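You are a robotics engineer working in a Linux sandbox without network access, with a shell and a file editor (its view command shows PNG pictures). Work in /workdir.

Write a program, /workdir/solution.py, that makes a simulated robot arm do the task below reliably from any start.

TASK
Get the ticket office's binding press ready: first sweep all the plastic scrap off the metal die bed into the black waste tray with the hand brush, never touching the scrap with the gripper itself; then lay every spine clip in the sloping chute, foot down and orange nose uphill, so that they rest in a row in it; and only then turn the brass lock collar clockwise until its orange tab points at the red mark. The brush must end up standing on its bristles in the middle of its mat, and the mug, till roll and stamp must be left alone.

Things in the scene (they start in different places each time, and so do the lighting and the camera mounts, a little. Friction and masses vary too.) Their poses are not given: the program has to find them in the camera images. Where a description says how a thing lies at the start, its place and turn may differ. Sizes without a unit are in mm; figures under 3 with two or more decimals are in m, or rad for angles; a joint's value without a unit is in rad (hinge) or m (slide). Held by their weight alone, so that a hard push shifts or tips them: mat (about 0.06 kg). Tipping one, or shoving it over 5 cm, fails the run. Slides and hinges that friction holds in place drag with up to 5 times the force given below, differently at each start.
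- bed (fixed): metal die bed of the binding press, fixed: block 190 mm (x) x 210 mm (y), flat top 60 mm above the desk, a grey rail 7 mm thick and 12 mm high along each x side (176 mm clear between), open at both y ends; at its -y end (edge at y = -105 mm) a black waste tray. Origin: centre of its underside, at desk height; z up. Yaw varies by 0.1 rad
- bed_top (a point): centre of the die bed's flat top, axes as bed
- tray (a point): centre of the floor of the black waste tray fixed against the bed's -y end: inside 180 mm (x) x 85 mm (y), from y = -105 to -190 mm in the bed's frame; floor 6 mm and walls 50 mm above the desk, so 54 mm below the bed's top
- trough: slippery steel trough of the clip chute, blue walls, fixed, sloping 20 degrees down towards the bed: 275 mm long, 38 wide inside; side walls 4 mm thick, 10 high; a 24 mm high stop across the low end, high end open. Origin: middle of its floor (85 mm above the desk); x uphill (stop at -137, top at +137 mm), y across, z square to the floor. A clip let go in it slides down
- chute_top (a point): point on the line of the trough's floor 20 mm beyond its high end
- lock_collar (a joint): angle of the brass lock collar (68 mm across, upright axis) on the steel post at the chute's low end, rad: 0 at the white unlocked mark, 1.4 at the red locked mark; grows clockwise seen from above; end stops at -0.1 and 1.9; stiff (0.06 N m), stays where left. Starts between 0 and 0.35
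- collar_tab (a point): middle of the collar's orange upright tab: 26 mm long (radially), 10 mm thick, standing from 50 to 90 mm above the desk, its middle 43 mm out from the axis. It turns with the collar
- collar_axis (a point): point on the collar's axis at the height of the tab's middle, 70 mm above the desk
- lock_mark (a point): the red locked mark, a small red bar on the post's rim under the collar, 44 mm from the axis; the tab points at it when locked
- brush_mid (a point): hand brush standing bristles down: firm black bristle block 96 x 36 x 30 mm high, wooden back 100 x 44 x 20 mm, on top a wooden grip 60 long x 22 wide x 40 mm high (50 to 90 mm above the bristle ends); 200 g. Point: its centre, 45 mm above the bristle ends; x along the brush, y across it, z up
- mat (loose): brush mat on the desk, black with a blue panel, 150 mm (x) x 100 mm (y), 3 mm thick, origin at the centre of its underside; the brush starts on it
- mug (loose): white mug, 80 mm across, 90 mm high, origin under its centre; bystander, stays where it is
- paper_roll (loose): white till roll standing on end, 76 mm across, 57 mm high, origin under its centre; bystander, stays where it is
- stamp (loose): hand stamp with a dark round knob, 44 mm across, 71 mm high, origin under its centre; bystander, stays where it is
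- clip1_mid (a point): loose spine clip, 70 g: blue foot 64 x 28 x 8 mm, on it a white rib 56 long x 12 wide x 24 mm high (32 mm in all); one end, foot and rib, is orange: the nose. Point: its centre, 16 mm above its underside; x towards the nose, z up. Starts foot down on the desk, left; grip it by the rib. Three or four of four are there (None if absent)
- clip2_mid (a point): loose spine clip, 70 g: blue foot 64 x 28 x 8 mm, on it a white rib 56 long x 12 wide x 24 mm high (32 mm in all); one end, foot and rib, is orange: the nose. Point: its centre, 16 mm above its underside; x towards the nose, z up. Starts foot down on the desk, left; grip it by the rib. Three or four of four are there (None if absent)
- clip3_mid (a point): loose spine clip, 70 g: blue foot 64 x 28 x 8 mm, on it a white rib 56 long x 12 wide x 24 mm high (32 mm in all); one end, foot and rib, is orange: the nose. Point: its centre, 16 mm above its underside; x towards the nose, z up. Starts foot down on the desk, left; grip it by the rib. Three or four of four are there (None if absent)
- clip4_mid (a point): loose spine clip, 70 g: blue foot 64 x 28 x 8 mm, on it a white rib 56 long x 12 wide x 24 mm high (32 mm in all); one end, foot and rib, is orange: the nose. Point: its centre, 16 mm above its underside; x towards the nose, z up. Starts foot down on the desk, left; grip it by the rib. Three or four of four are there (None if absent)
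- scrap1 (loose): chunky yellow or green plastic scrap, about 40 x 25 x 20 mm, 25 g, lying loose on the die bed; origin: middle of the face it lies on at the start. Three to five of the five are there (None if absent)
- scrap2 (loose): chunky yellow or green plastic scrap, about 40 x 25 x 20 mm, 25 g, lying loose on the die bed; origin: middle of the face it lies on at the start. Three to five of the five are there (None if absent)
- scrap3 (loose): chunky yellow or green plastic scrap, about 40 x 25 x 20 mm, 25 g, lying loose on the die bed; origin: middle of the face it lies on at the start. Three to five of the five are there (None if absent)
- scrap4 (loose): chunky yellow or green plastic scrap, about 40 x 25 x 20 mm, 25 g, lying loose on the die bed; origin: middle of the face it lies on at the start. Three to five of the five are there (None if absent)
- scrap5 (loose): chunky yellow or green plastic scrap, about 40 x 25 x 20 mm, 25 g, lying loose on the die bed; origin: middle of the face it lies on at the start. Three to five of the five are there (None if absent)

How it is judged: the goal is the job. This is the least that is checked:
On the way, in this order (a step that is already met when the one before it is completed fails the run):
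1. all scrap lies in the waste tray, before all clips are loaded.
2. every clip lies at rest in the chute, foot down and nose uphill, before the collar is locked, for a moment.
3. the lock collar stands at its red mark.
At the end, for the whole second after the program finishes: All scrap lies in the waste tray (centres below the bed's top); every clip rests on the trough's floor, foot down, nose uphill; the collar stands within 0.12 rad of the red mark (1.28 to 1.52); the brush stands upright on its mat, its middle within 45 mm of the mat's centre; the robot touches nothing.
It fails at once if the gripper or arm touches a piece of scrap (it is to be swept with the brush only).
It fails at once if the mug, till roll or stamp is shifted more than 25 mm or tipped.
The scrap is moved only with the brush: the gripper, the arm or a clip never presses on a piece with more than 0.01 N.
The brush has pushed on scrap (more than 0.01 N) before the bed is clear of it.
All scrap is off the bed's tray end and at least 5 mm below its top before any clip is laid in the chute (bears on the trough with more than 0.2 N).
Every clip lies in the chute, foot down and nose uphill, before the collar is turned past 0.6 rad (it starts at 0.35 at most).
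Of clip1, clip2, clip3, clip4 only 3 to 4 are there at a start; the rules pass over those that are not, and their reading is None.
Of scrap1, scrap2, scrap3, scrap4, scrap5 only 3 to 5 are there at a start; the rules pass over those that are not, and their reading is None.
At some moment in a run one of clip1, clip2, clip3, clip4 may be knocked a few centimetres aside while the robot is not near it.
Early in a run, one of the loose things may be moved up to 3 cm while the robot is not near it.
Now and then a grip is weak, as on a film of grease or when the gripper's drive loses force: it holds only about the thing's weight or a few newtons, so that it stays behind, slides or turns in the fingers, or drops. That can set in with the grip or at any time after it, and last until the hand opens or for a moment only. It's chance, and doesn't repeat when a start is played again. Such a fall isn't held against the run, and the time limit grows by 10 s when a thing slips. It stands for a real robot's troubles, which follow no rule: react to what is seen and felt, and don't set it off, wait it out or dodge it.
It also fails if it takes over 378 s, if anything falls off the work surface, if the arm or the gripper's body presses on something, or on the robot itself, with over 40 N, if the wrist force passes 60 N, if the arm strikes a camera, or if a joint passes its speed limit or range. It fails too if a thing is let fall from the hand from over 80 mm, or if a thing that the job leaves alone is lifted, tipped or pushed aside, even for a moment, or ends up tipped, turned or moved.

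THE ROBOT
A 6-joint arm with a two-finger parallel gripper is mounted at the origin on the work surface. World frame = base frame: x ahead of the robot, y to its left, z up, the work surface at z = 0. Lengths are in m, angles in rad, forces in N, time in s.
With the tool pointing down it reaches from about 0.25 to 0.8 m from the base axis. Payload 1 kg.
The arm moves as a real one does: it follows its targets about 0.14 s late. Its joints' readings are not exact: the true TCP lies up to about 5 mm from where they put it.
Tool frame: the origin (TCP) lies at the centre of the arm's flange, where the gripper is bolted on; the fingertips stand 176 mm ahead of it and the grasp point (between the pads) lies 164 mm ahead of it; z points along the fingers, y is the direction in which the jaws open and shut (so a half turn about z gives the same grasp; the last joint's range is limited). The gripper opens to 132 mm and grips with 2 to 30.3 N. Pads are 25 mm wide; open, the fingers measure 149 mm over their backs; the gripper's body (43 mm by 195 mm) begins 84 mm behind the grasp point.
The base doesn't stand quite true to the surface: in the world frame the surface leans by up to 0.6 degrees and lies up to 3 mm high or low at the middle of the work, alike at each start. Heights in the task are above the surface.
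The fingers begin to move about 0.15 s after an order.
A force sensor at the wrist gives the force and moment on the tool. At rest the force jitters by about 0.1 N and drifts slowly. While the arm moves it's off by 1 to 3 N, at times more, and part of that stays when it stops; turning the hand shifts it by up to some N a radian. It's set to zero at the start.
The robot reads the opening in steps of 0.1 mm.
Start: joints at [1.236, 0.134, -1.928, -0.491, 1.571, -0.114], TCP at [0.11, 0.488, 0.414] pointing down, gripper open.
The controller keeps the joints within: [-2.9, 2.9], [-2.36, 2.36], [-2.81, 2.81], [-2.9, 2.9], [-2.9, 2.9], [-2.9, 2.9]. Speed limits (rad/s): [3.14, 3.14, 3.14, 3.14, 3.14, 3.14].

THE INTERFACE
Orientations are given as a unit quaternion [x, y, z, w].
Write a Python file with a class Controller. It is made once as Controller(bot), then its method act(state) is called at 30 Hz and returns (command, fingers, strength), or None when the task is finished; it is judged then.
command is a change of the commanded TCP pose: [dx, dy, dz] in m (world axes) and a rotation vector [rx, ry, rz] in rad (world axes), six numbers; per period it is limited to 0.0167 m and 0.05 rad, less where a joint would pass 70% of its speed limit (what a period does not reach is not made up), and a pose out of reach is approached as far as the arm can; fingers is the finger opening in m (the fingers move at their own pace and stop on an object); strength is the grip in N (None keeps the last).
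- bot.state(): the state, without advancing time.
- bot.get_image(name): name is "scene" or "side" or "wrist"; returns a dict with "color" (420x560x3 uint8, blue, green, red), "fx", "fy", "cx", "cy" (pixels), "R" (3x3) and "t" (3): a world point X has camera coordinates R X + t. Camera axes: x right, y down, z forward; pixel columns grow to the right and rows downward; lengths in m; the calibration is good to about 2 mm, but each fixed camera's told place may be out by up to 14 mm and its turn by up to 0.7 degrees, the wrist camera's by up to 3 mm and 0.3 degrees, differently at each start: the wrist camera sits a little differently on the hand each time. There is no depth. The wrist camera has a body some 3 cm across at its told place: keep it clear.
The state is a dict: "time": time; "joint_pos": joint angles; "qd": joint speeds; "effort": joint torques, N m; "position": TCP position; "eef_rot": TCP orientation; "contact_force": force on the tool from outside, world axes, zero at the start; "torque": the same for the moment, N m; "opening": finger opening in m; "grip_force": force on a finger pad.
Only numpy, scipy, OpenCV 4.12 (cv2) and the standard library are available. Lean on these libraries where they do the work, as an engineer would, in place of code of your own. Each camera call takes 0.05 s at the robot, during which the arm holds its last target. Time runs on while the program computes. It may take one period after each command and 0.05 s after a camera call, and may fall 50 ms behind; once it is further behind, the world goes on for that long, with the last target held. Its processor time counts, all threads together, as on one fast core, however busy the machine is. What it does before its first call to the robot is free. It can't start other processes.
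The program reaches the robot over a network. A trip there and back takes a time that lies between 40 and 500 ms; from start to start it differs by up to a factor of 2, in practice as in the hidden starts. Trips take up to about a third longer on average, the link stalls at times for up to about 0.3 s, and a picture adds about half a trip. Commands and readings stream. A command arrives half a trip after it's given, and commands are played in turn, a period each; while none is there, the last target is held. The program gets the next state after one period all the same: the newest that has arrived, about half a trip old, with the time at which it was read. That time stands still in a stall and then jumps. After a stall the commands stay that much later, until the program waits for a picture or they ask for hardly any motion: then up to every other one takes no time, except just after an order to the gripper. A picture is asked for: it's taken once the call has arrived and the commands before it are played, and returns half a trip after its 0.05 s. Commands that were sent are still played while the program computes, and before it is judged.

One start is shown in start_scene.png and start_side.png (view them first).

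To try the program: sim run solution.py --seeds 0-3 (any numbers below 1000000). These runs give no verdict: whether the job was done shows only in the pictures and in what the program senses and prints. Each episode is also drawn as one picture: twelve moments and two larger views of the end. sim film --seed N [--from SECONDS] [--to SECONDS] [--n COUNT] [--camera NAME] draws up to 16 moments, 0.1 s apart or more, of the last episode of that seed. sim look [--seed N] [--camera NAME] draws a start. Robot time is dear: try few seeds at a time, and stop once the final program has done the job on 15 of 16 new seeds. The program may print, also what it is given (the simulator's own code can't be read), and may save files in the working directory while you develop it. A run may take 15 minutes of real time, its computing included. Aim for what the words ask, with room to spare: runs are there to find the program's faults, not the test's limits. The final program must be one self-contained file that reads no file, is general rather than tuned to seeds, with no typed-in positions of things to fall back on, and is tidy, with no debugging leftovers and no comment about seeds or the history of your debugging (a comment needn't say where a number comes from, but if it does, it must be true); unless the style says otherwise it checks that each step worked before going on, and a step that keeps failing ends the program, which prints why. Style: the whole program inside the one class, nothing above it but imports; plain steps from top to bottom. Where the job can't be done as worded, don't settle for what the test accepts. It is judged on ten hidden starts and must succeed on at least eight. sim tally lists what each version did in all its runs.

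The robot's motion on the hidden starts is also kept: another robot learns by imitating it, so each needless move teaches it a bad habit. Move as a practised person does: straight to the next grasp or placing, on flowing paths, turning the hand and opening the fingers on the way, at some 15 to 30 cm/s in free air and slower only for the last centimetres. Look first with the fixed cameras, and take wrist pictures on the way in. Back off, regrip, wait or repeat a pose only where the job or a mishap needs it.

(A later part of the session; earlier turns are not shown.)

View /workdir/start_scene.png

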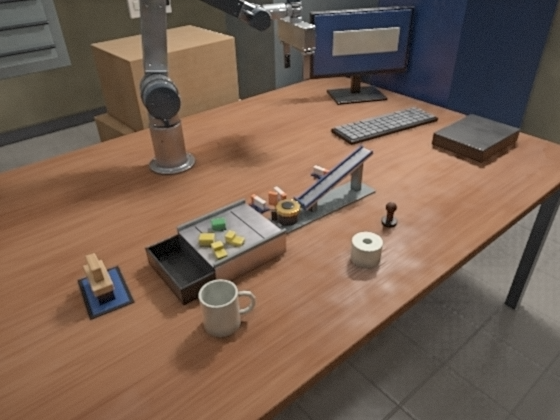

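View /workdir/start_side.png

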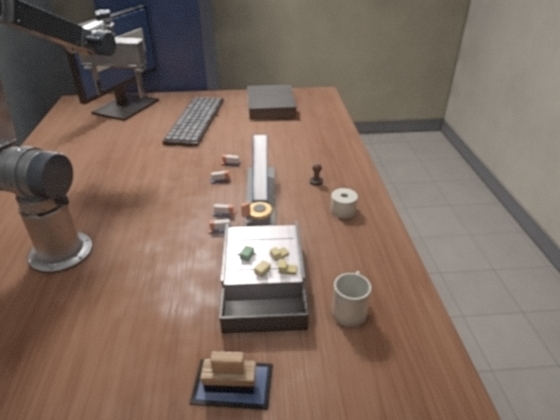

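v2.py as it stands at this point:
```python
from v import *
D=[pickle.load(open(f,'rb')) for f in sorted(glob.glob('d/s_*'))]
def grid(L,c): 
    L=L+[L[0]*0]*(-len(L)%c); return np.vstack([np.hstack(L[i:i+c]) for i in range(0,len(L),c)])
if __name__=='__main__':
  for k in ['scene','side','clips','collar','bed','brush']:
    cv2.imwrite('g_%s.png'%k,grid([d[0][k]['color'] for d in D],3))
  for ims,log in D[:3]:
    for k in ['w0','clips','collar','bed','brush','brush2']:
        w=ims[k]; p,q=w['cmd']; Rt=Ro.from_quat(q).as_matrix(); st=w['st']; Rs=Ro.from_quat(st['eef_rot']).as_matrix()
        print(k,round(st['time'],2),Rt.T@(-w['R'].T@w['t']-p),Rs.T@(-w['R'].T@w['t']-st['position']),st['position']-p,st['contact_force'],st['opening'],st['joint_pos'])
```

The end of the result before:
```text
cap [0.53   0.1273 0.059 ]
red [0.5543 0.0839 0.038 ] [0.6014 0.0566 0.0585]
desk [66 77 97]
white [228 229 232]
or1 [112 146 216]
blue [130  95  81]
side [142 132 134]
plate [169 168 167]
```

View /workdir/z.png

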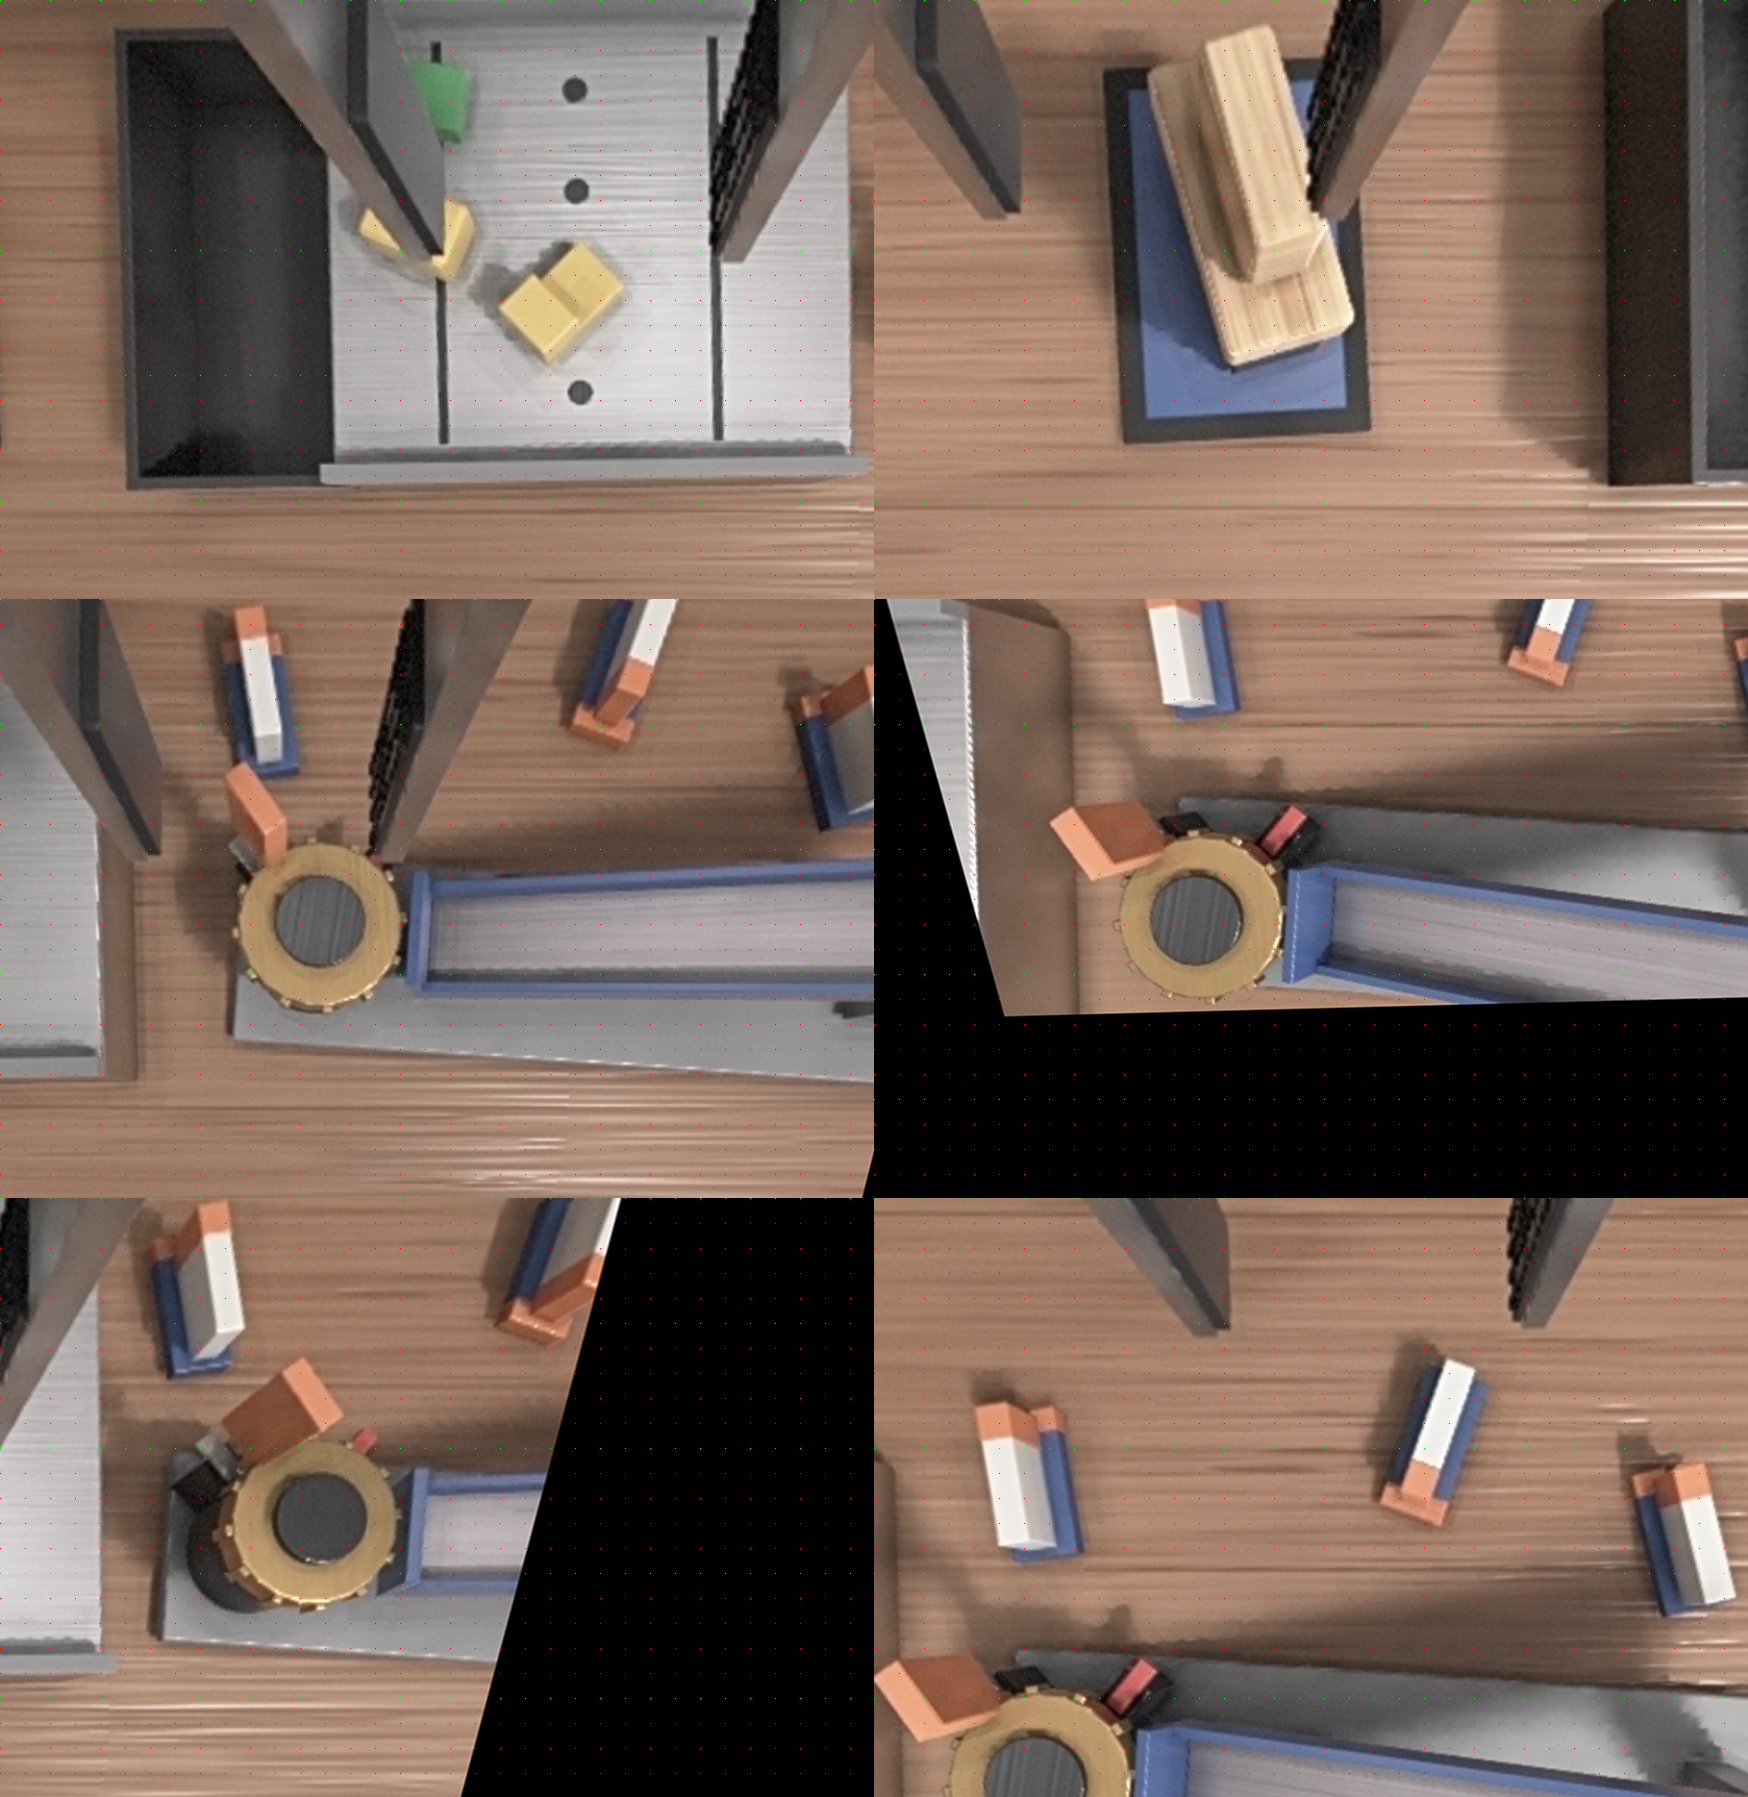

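```bash
cd /workdir; cat > vis.py <<'E'
import cv2
import numpy as np
from scipy.spatial.transform import Rotation


class Controller:
    SLOPE = np.radians(20)
    BLURS = (5.0, 2.5, 1.2)
    COLOURS = ('blue', 'white', 'grey', 'dark', 'orange', 'yellow')

    # ------------------------------------------------------------------ geometry

    @staticmethod
    def pose(x=0.0, y=0.0, z=0.0, yaw=0.0, pitch=0.0, roll=0.0):
        T = np.eye(4)
        T[:3, :3] = Rotation.from_euler('ZYX', [yaw, pitch, roll]).as_matrix()
        T[:3, 3] = x, y, z
        return T

    @staticmethod
    def apply(T, points):
        return np.asarray(points, float) @ T[:3, :3].T + T[:3, 3]

    @staticmethod
    def heading(T):
        return np.arctan2(T[1, 0], T[0, 0])

    @staticmethod
    def wrap(angle, period=2 * np.pi):
        return (angle + period / 2) % period - period / 2

    # ------------------------------------------------------------------ shapes

    def box(self, x, y, z, colour=None, frame=None, edges=True):
        """A coloured box from its extents in mm."""
        lo, hi = np.sort(np.array([x, y, z], float)).T / 1000
        T = self.pose(*(lo + hi) / 2)
        return dict(T=T if frame is None else frame @ T, half=(hi - lo) / 2, colour=colour, edges=edges)

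    def shape(self, boxes, step, rings=()):
        """Sample points on the edges and faces of some boxes and on level rings (x, y, z, radius, colour, in mm)."""
        edge, along, face, colour = [], [], [], []
        for b in boxes:
            half, T = b['half'], b['T']
            ticks = [h * (2 * (np.arange(n) + .5) / n - 1) for h in half for n in [int(np.ceil(2 * h / step))]]
            for i in range(3):
                j, k = (i + 1) % 3, (i + 2) % 3
                sides = [np.unique([-h, h]) for h in half]
                order = np.argsort([i, j, k])
                if b['edges'] and half[i] > .0025:
                    p = np.stack(np.meshgrid(ticks[i], sides[j], sides[k]), -1).reshape(-1, 3)[:, order]
                    edge += list(self.apply(T, p))
                    along += [T[:3, i]] * len(p)
                if b['colour'] and min(half[j], half[k]) > .0016:
                    p = np.stack(np.meshgrid(sides[i], ticks[j], ticks[k]), -1).reshape(-1, 3)[:, order]
                    face += list(self.apply(T, p))
                    colour += [self.COLOURS.index(b['colour'])] * len(p)
        for x, y, z, radius, tint in rings:
            for a in np.linspace(0, 2 * np.pi, 24, endpoint=False):
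                edge.append(np.array([x + radius * np.cos(a), y + radius * np.sin(a), z]) / 1000)
                along.append([-np.sin(a), np.cos(a), 0])
                face.append(np.array([x + .8 * radius * np.cos(a), y + .8 * radius * np.sin(a), z]) / 1000)
                colour.append(self.COLOURS.index(tint))
        return dict(boxes=boxes, edge=np.array(edge), along=np.array(along), face=np.array(face), colour=np.array(colour))

    def build_shapes(self):
        box = self.box
        self.trough = self.pose(z=.085, pitch=-self.SLOPE)
        bed = [box((-95, 95), (-105, 105), (0, 60)), box((-88, 88), (-105, 105), (60, 60), 'grey', edges=False),
               box((-94, 94), (-194, -190), (0, 50), 'dark'), box((-90, 90), (-190, -105), (6, 6), 'dark', edges=False)]
        for s in (-1, 1):
            bed += [box((88 * s, 95 * s), (-105, 105), (60, 72), 'grey'),
                    box((90 * s, 94 * s), (-190, -105), (0, 50), 'dark'),
                    box((-80, 80), (53.5 * s, 56.5 * s), (60, 60))]
        chute = [box((-137, 137), (-19, 19), (-4, 0), 'grey', self.trough, edges=False),
                 box((-142, -137), (-23, 23), (-4, 24), 'blue', self.trough),
                 box((-137, 137), (19, 23), (-4, 10), 'blue', self.trough),
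                 box((-137, 137), (-23, -19), (-4, 10), 'blue', self.trough),
                 box((-206, -152), (-27, 27), (0, 55), edges=False)]
        clip = [box((-32, 22), (-14, 14), (0, 8), 'blue'), box((22, 32), (-14, 14), (0, 8), 'orange'),
                box((-28, 14), (-6, 6), (8, 32), 'white'), box((14, 28), (-6, 6), (8, 32), 'orange')]
        brush = [box((-48, 48), (-18, 18), (0, 30), 'dark'), box((-50, 50), (-22, 22), (30, 50), 'yellow'),
                 box((-30, 30), (-11, 11), (50, 90), 'yellow')]
        mat = [box((-75, 75), (-50, 50), (3, 3)), box((-65, 65), (-40, 40), (3, 3), 'blue')]
        mat += [box((-75, 75), (40 * s, 50 * s), (3, 3), 'dark', edges=False) for s in (-1, 1)]
        self.shapes = dict(
            bed=self.shape(bed, .022), mat=self.shape(mat, .012), brush=self.shape(brush, .012),
            chute=self.shape(chute, .014, [(-179, 0, 56, 34, 'yellow'), (-179, 0, 59, 18, 'grey')]),
            clip=self.shape(clip, .008), tab=self.shape([box((30, 56), (-5, 5), (50, 90), 'orange')], .004))

    def hidden(self, points, eye, boxes):
        """Which points have one of the boxes between them and the eye."""
        inverse = np.linalg.inv([b['T'] for b in boxes])
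        half = np.maximum(np.array([b['half'] for b in boxes]) - .0003, 0)[:, None]
        start = points @ inverse[:, :3, :3].transpose(0, 2, 1) + inverse[:, None, :3, 3]
        ray = (inverse[:, :3, :3] @ eye + inverse[:, :3, 3])[:, None] - start + 1e-9
        a, b = (-half - start) / ray, (half - start) / ray
        return (np.minimum(a, b).max(2).clip(0) < np.maximum(a, b).min(2).clip(None, 1)).any(0)

    def placed(self, name, T):
        return [dict(b, T=T @ b['T']) for b in self.shapes[name]['boxes']]

    # ------------------------------------------------------------------ pictures

    def analyse(self, picture):
        """Turn a picture into a projection, colour maps and maps of edge direction."""
        K = np.array([[picture['fx'], 0, picture['cx']], [0, picture['fy'], picture['cy']], [0, 0, 1]])
        b, g, r = cv2.split(cv2.GaussianBlur(picture['color'].astype(np.float32), (0, 0), .7))
        total = r + g + b + 30
        warm, green = (r - b) / total, (2 * g - r - b) / total
        grey = np.clip(1.5 - np.abs(warm) / .05, 0, 1)
        colours = [np.clip(-warm / .06 - .3, 0, 1), grey * np.clip(total / 120 - 2, 0, 1), grey,
                   np.clip(3 - total / 110, 0, 1), np.clip(warm / .08 - 1, 0, 1),
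                   np.clip(green / .03 + .8, 0, 1) * np.clip(warm / .04 - 1, 0, 1)]
        tones = cv2.merge([np.log(total), 4 * warm, 5 * green])
        gx, gy = (cv2.Sobel(tones, -1, *order, scale=1 / 8) for order in ((1, 0), (0, 1)))
        add = np.ones((1, 3), np.float32)
        xx, yy, xy = (cv2.transform(m, add) for m in (gx * gx, gy * gy, gx * gy))
        strength = np.sqrt(xx + yy) + 1e-6
        weight = 1 / (strength * (strength + .08))
        return dict(P=K @ np.c_[picture['R'], picture['t']], eye=-picture['R'].T @ picture['t'], focal=picture['fx'],
                    edges=cv2.merge([(xx - yy) * weight, 2 * xy * weight]), colours=colours, tones=tones,
                    scrap=(green > .06) & (total > 120), screens=[], blurred={})

    @staticmethod
    def project(view, points):
        q = points @ view['P'][:, :3].T + view['P'][:, 3]
        return q[..., :2] / np.maximum(q[..., 2:], 1e-3)

    @staticmethod
    def on_level(view, pixels, z):
        """Where the rays through some pixels meet the level z."""
        rays = np.c_[pixels, np.ones(len(pixels))] @ np.linalg.inv(view['P'][:, :3]).T
        return view['eye'] + rays * (z - view['eye'][2]) / rays[:, 2:]

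    @staticmethod
    def sample(image, pixels):
        return cv2.remap(image, pixels.astype(np.float32), None, cv2.INTER_LINEAR)

    def maps(self, view, blur):
        if blur not in view['blurred']:
            smooth = (lambda m: cv2.GaussianBlur(m, (0, 0), blur)) if blur else (lambda m: m)
            view['blurred'][blur] = smooth(view['edges']) * (1 + blur / 3), smooth(np.vstack(view['colours']))
        return view['blurred'][blur]

    def in_sight(self, view, name, T, screens=()):
        """The edge and face points of a shape that the camera sees when the shape is at T."""
        shape, boxes = self.shapes[name], self.placed(name, T) + view['screens'] + list(screens)
        points = self.apply(T, np.vstack([shape['edge'], shape['face']]))
        seen = ~self.hidden(points, view['eye'], boxes) & (np.abs(self.project(view, points) - (280, 210)) < (274, 204)).all(1)
        e, f = np.split(seen, [len(shape['edge'])])
        pixels = self.project(view, self.apply(T, shape['edge'][e]))
        tangent = self.project(view, self.apply(T, shape['edge'][e] + .001 * shape['along'][e])) - pixels
        angle = np.arctan2(tangent[:, 1], tangent[:, 0]) + np.pi / 2
        counts = np.bincount(shape['colour'][f], minlength=1)
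        share = 1 / np.sqrt(counts[shape['colour'][f]])
        return dict(edge=shape['edge'][e], angle=angle, face=shape['face'][f], colour=shape['colour'][f],
                    share=share / max(share.sum(), 1e-9))

    def score(self, view, seen, poses, blur):
        """How well the picture's edges and colours agree with each of the poses: 0 not at all, 1 fully."""
        if min(len(seen['edge']), len(seen['face'])) < 8:
            return np.zeros(len(poses))
        edges, colours = self.maps(view, blur)
        points = np.vstack([seen['edge'], seen['face']])
        q = (view['P'] @ poses).astype(np.float32).reshape(-1, 4) @ np.c_[points, np.ones(len(points))].T.astype(np.float32)
        u, v = (q[i::3] / np.maximum(q[2::3], 1e-3) for i in (0, 1))
        n, height = len(seen['edge']), len(edges)
        direction = np.c_[np.cos(2 * seen['angle']), np.sin(2 * seen['angle'])].ravel()
        fit = cv2.remap(edges, u[:, :n], v[:, :n], cv2.INTER_LINEAR).reshape(len(poses), -1) @ direction / n
        rows = v[:, n:].clip(0, height - 1) + (height * seen['colour']).astype(np.float32)
        return (fit + cv2.remap(colours, u[:, n:], rows, cv2.INTER_LINEAR) @ seen['share']) / 2

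    @staticmethod
    def shifted(T, steps):
        """T moved by each of the steps (x, y, z, roll, pitch, yaw in its own frame)."""
        moves = np.tile(np.eye(4), (len(steps), 1, 1))
        moves[:, :3, :3] = Rotation.from_rotvec(steps[:, 3:]).as_matrix()
        moves[:, :3, 3] = steps[:, :3]
        return T @ moves

    def fit(self, view, name, T, span, screens=(), rounds=9, count=160):
        """Search coarse to fine for a shape's pose within a span round T. Returns the pose and its score."""
        span = np.array(span, float)
        pixel = np.linalg.norm(T[:3, 3] - view['eye']) / view['focal']
        reach = np.linalg.norm(self.shapes[name]['edge'], axis=1).mean()
        grain = pixel * np.repeat([1, 1 / reach], 3)
        steps = np.vstack([np.zeros(6), self.random.uniform(-1, 1, (3 * count, 6)) * span])
        spread = min((span / grain).max() / 4, 8)
        best = T
        for i in range(rounds):
            if i % 3 == 0:
                seen = self.in_sight(view, name, best, screens)
            scores = self.score(view, seen, self.shifted(T, steps), 4 if spread > 4 else 1.5 if spread > 1.2 else 0)
            elite = steps[np.argsort(-scores)[:12]]
            best = self.shifted(T, elite[:1])[0]
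            noise = self.random.normal(size=(count, 6)) * np.minimum(spread * grain * (1, 1, 2, 1, 1, 1), span / 2)
            steps = np.vstack([elite, np.clip(elite[self.random.integers(12, size=count)] + noise, -span, span)])
            spread = max(.62 * spread, .2)
        return best, self.score(view, self.in_sight(view, name, best, screens), best[None], 0)[0]

    def polish(self, view, name, T, give, screens=()):
        """Least-squares fit of a shape's edges to the nearest edges in the picture; give: how far T may be out."""
        give, step = np.array(give, float), np.zeros(6)
        seen = self.in_sight(view, name, T, screens)
        if len(seen['edge']) < 8:
            return T
        normal = np.c_[np.cos(seen['angle']), np.sin(seen['angle'])]
        offsets = np.arange(-3, 3.01, .25)
        for width in (1.5, 1.0, .7, .7):
            poses = self.shifted(T, step + np.vstack([np.zeros(6), np.eye(6) * 1e-4]))
            pixels = np.array([self.project(view, self.apply(M, seen['edge'])) for M in poses])
            slope = ((pixels[1:] - pixels[0]) * normal).sum(2).T / 1e-4
            lines = pixels[0][:, None] + offsets[:, None] * normal[:, None]
            contrast = np.linalg.norm(self.sample(view['tones'], lines + .6 * normal[:, None])
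                                      - self.sample(view['tones'], lines - .6 * normal[:, None]), axis=2)
            peaks = np.zeros_like(contrast)
            peaks[:, 1:-1] = contrast[:, 1:-1] * (contrast[:, 1:-1] >= np.maximum(contrast[:, 2:], contrast[:, :-2]))
            peaks = peaks / (peaks + .15) / (1 + (offsets / width) ** 2)
            weight, miss = peaks.max(1), offsets[peaks.argmax(1)]
            A = slope * give
            step = give * np.linalg.solve(A.T * weight @ A + np.eye(6), A.T * weight @ (miss + slope @ step))
        return self.shifted(T, step[None])[0]

    def search_desk(self, view, name, yaw):
        """Look for a large thing anywhere within the arm's reach."""
        x, y = (a.ravel() for a in np.meshgrid(np.arange(.25, .8, .02), np.arange(-.7, .7, .02)))
        poses = np.tile(self.pose(yaw=yaw), (len(x), 1, 1))
        poses[:, 0, 3], poses[:, 1, 3] = x, y
        scores = self.score(view, self.in_sight(view, name, poses.mean(0)), poses, 4)
        fits = []
        for _ in range(2):
            T = poses[scores.argmax()]
            fits.append(self.fit(view, name, T, (.025, .025, 0, 0, 0, .4), count=80))
            scores[np.hypot(x - T[0, 3], y - T[1, 3]) < .05] = -1
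        return max(fits, key=lambda f: f[1])

    def gripper_boxes(self, opening):
        """The gripper in the tool frame, a little oversize."""
        half = 500 * opening
        boxes = [self.box((-23, 23), (-99, 99), (20, 82))]
        for s in (-1, 1):
            boxes += [self.box((-15, 15), (s * (half - 2), s * (half + 11)), (130, 178)),
                      self.box((-18, 18), (s * (half - 1), s * (half + 15)), (80, 132)),
                      self.box((-22, 22), (s * (half + 5), s * (half + 55)), (80, 95))]
        return boxes
E
cat > t1.py <<'E'
from v2 import *
import time,importlib,sys
from vis import Controller
C=Controller.__new__(Controller); C.build_shapes(); C.random=np.random.default_rng(0)
def T4(im):
    T=np.eye(4);T[:3,:3]=im['R'].T;T[:3,3]=-im['R'].T@im['t'];return T
def view(I,k):
    v=C.analyse(I[k]); v['img']=cv2.resize(I[k]['color'],None,fx=2,fy=2,interpolation=cv2.INTER_CUBIC)
    if k not in('scene','side'):
        st=I['w0']['st']; F=np.eye(4);F[:3,:3]=Ro.from_quat(st['eef_rot']).as_matrix();F[:3,3]=st['position']
        tool=T4(I[k])@np.linalg.inv(T4(I['w0']))@F; v['tool']=tool
        v['screens']=[dict(b,T=tool@b['T']) for b in C.gripper_boxes(I[k]['st']['opening'])]
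    return v
def draw(v,name,T,sc=()):
    s=C.in_sight(v,name,T,sc)
    for p in C.project(v,C.apply(T,s['edge'])): cv2.circle(v['img'],tuple(np.round((p*2+.5)*4).astype(int).tolist()),5,(0,255,0),-1,cv2.LINE_AA,2)
def f(T,s=0): return '[%.1f %.1f %.1f %.3f] %.2f'%(*(T[:3,3]*1000),C.heading(T),s)
if __name__=='__main__':
  out={}
  for I,_ in D:
    V={k:view(I,k) for k in I}; print()
    for name,yaw,ws in [('bed',0,['collar','bed','brush2']),('chute',np.pi/2,['clips','collar','bed']),('mat',0,['brush','brush2'])]:
        t=time.process_time(); r=[C.search_desk(V[k],name,yaw) for k in('side','scene')]; t=time.process_time()-t
        for k,(T,s) in zip(('side','scene'),r): draw(V[k],name,T)
        print(name,*[f(*x) for x in r],'%.2fs'%t)
        T0=max(r,key=lambda x:x[1])[0]
        k=ws[1];t=time.process_time()
        T0,s=C.fit(V[k],name,T0,(.035,.035,0,0,0,.08));t=time.process_time()-t
        o=[]
        for k in ws:
            T,s=C.fit(V[k],name,T0,(.005,.005,.005,0,0,.02),rounds=5); T=C.polish(V[k],name,T,(.003,.003,.003,0,0,.02)); draw(V[k],name,T); o.append(f(T,s))
        print('    ',*o,'%.2fs'%t)
        if name=='mat':
            o=[]
            for k in ws:
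                B,s=C.fit(V[k],'brush',T@C.pose(z=.003),(.035,.035,0,0,0,.5),rounds=11); B=C.polish(V[k],'brush',B,(.003,.003,.003,0,0,.02)); draw(V[k],'brush',B); o.append(f(B,s))
            print('  brush',*o)
    for k in V: out.setdefault(k,[]).append(V[k]['img'])
  cv2.imwrite('z.png',grid([out['side'][3],out['scene'][6],out['bed'][0],out['collar'][0],out['brush'][0],out['clips'][7]],2))
E
OMP_NUM_THREADS=1 OPENBLAS_NUM_THREADS=1 python3 t1.py
```

View /workdir/z.png

```text

bed [568.8 -124.2 0.0 -0.048] 0.64 [567.9 -119.8 0.0 -0.069] 0.62 0.25s
     [572.6 -130.6 0.3 -0.048] 0.69 [571.4 -130.5 -1.3 -0.052] 0.69 [571.1 -128.5 0.4 -0.057] 0.61 0.07s
chute [586.5 236.7 0.0 1.663] 0.42 [584.5 246.9 0.0 1.638] 0.52 0.13s
     [589.9 234.4 0.0 1.633] 0.00 [589.5 234.1 -4.9 1.636] 0.74 [587.3 237.7 -6.0 1.642] 0.72 0.07s
mat [533.0 -409.1 0.0 -0.044] 0.54 [526.7 -407.0 0.0 -0.056] 0.63 0.06s
     [534.4 -414.2 -0.7 -0.055] 0.60 [534.5 -414.2 -0.5 -0.056] 0.60 0.06s
  brush [529.5 -415.0 1.9 -0.027] 0.58 [529.1 -415.0 2.5 -0.027] 0.54

bed [595.5 -157.4 0.0 0.092] 0.61 [600.4 -147.8 0.0 0.067] 0.60 0.20s
     [588.5 -142.1 -0.2 0.107] 0.67 [586.5 -141.0 -1.7 0.092] 0.67 [586.5 -139.4 -0.4 0.088] 0.60 0.07s
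chute [620.0 184.8 0.0 1.548] 0.41 [625.0 201.6 0.0 1.558] 0.54 0.11s
     [612.3 208.4 0.0 1.551] 0.00 [612.3 207.3 -5.3 1.551] 0.70 [611.0 211.3 -5.8 1.555] 0.69 0.06s
mat [547.9 -454.9 0.0 0.061] 0.58 [558.2 -444.6 0.0 0.058] 0.64 0.06s
     [540.7 -439.1 -0.4 0.075] 0.57 [540.6 -439.0 -0.3 0.074] 0.58 0.05s
  brush [537.3 -433.7 2.6 0.050] 0.46 [537.1 -433.8 2.3 0.049] 0.46

bed [568.4 -95.9 0.0 -0.021] 0.68 [562.0 -108.8 0.0 -0.019] 0.58 0.19s
     [558.0 -108.8 1.9 -0.020] 0.71 [556.6 -108.5 0.1 -0.023] 0.69 [557.2 -107.2 2.8 -0.027] 0.66 0.06s
chute [615.0 275.8 0.0 1.547] 0.39 [605.0 267.7 0.0 1.550] 0.49 0.11s
     [605.2 265.9 0.0 1.534] 0.00 [605.3 265.5 -4.3 1.533] 0.71 [603.2 269.1 -3.9 1.539] 0.66 0.06s
mat [492.2 -419.1 0.0 0.017] 0.61 [489.9 -431.3 0.0 0.002] 0.52 0.06s
     [482.1 -428.6 1.2 0.002] 0.56 [482.5 -428.5 2.1 0.000] 0.55 0.05s
  brush [471.6 -418.3 3.3 0.112] 0.47 [472.4 -417.5 3.4 0.093] 0.43

bed [563.9 -152.7 0.0 -0.085] 0.68 [553.3 -152.8 0.0 -0.087] 0.65 0.21s
     [546.3 -163.2 0.1 -0.086] 0.68 [545.8 -162.0 -0.7 -0.083] 0.71 [546.8 -160.2 -0.6 -0.085] 0.60 0.06s
chute [612.4 227.3 0.0 1.488] 0.50 [597.3 227.5 0.0 1.498] 0.55 0.11s
     [596.4 215.9 0.2 1.478] 0.00 [597.3 215.4 -6.1 1.478] 0.73 [596.7 217.8 -6.5 1.479] 0.75 0.06s
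mat [443.6 -423.7 0.0 -0.281] 0.54 [511.5 -287.2 0.0 -0.084] 0.38 0.06s
     [426.9 -431.2 -0.0 -0.311] 0.65 [427.4 -430.6 1.3 -0.316] 0.66 0.04s
  brush [426.2 -427.5 2.6 -0.232] 0.62 [426.3 -427.5 3.1 -0.220] 0.60

bed [518.1 -83.4 0.0 -0.091] 0.64 [495.5 -65.0 0.0 -0.103] 0.63 0.21s
     [517.6 -85.3 -0.1 -0.083] 0.69 [516.4 -79.7 -1.9 -0.093] 0.74 [515.0 -80.3 -1.9 -0.091] 0.47 0.07s
chute [553.1 300.6 0.0 1.626] 0.47 [535.4 325.3 0.0 1.612] 0.53 0.12s
     [552.8 303.7 -4.1 1.620] 0.73 [551.5 304.7 -4.4 1.615] 0.77 [549.0 307.3 -1.8 1.626] 0.61 0.06s
mat [536.7 -369.7 0.0 -0.262] 0.53 [401.2 -190.3 0.0 -0.105] 0.38 0.06s
     [535.3 -366.0 0.1 -0.249] 0.62 [535.3 -366.0 0.4 -0.250] 0.62 0.04s
  brush [539.9 -377.0 2.0 -0.414] 0.43 [539.7 -377.0 2.3 -0.417] 0.43

bed [530.9 -55.4 0.0 -0.022] 0.65 [535.5 -72.0 0.0 -0.053] 0.66 0.19s
     [535.0 -70.7 -0.4 -0.036] 0.66 [534.6 -65.7 -3.4 -0.043] 0.66 [537.6 -65.5 0.3 -0.053] 0.53 0.06s
chute [528.4 296.5 0.0 1.501] 0.51 [532.4 280.7 0.0 1.486] 0.55 0.11s
     [534.5 284.0 -6.0 1.480] 0.77 [534.1 286.2 -6.2 1.471] 0.78 [533.1 289.5 -6.6 1.476] 0.56 0.05s
mat [491.9 -407.3 0.0 -0.195] 0.59 [491.0 -416.5 0.0 -0.203] 0.64 0.06s
     [494.7 -408.5 -2.0 -0.209] 0.60 [494.7 -408.4 -2.0 -0.207] 0.60 0.05s
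  brush [495.2 -397.4 -1.1 -0.067] 0.60 [495.3 -398.1 -0.4 -0.056] 0.58

bed [581.4 -157.2 0.0 -0.074] 0.60 [569.7 -148.0 0.0 -0.089] 0.52 0.18s
     [585.0 -152.3 -3.8 -0.076] 0.69 [583.5 -150.8 -4.4 -0.080] 0.68 [583.2 -149.4 -2.3 -0.084] 0.59 0.06s
chute [587.0 200.9 0.0 1.517] 0.40 [576.0 216.0 0.0 1.510] 0.50 0.11s
     [592.9 211.5 0.6 1.505] 0.00 [593.8 210.3 -6.9 1.506] 0.69 [592.0 211.6 -5.0 1.513] 0.72 0.06s
mat [548.2 -451.5 0.0 -0.108] 0.54 [535.7 -291.0 0.0 -0.086] 0.35 0.06s
     [549.9 -443.5 -4.5 -0.106] 0.53 [550.0 -443.5 -4.4 -0.109] 0.54 0.05s
  brush [548.2 -437.7 -1.2 -0.166] 0.39 [548.1 -438.3 1.3 -0.131] 0.41

bed [506.2 -73.2 0.0 0.006] 0.65 [512.3 -71.1 0.0 0.019] 0.63 0.19s
     [498.2 -69.2 1.9 0.021] 0.68 [496.9 -64.9 -0.9 0.016] 0.66 [498.2 -64.0 3.6 0.011] 0.61 0.06s
chute [552.2 285.7 0.0 1.499] 0.42 [552.8 295.0 0.0 1.515] 0.53 0.11s
     [541.3 304.4 -4.3 1.505] 0.78 [539.8 306.4 -4.4 1.504] 0.75 [536.3 311.6 -6.1 1.513] 0.73 0.05s
mat [511.1 -408.8 0.0 0.049] 0.55 [511.9 -409.8 0.0 0.060] 0.55 0.06s
     [500.1 -404.8 0.2 0.053] 0.57 [500.1 -404.8 0.4 0.053] 0.58 0.05s
  brush [498.5 -402.7 1.9 0.294] 0.44 [493.7 -394.5 1.9 0.043] 0.42
```

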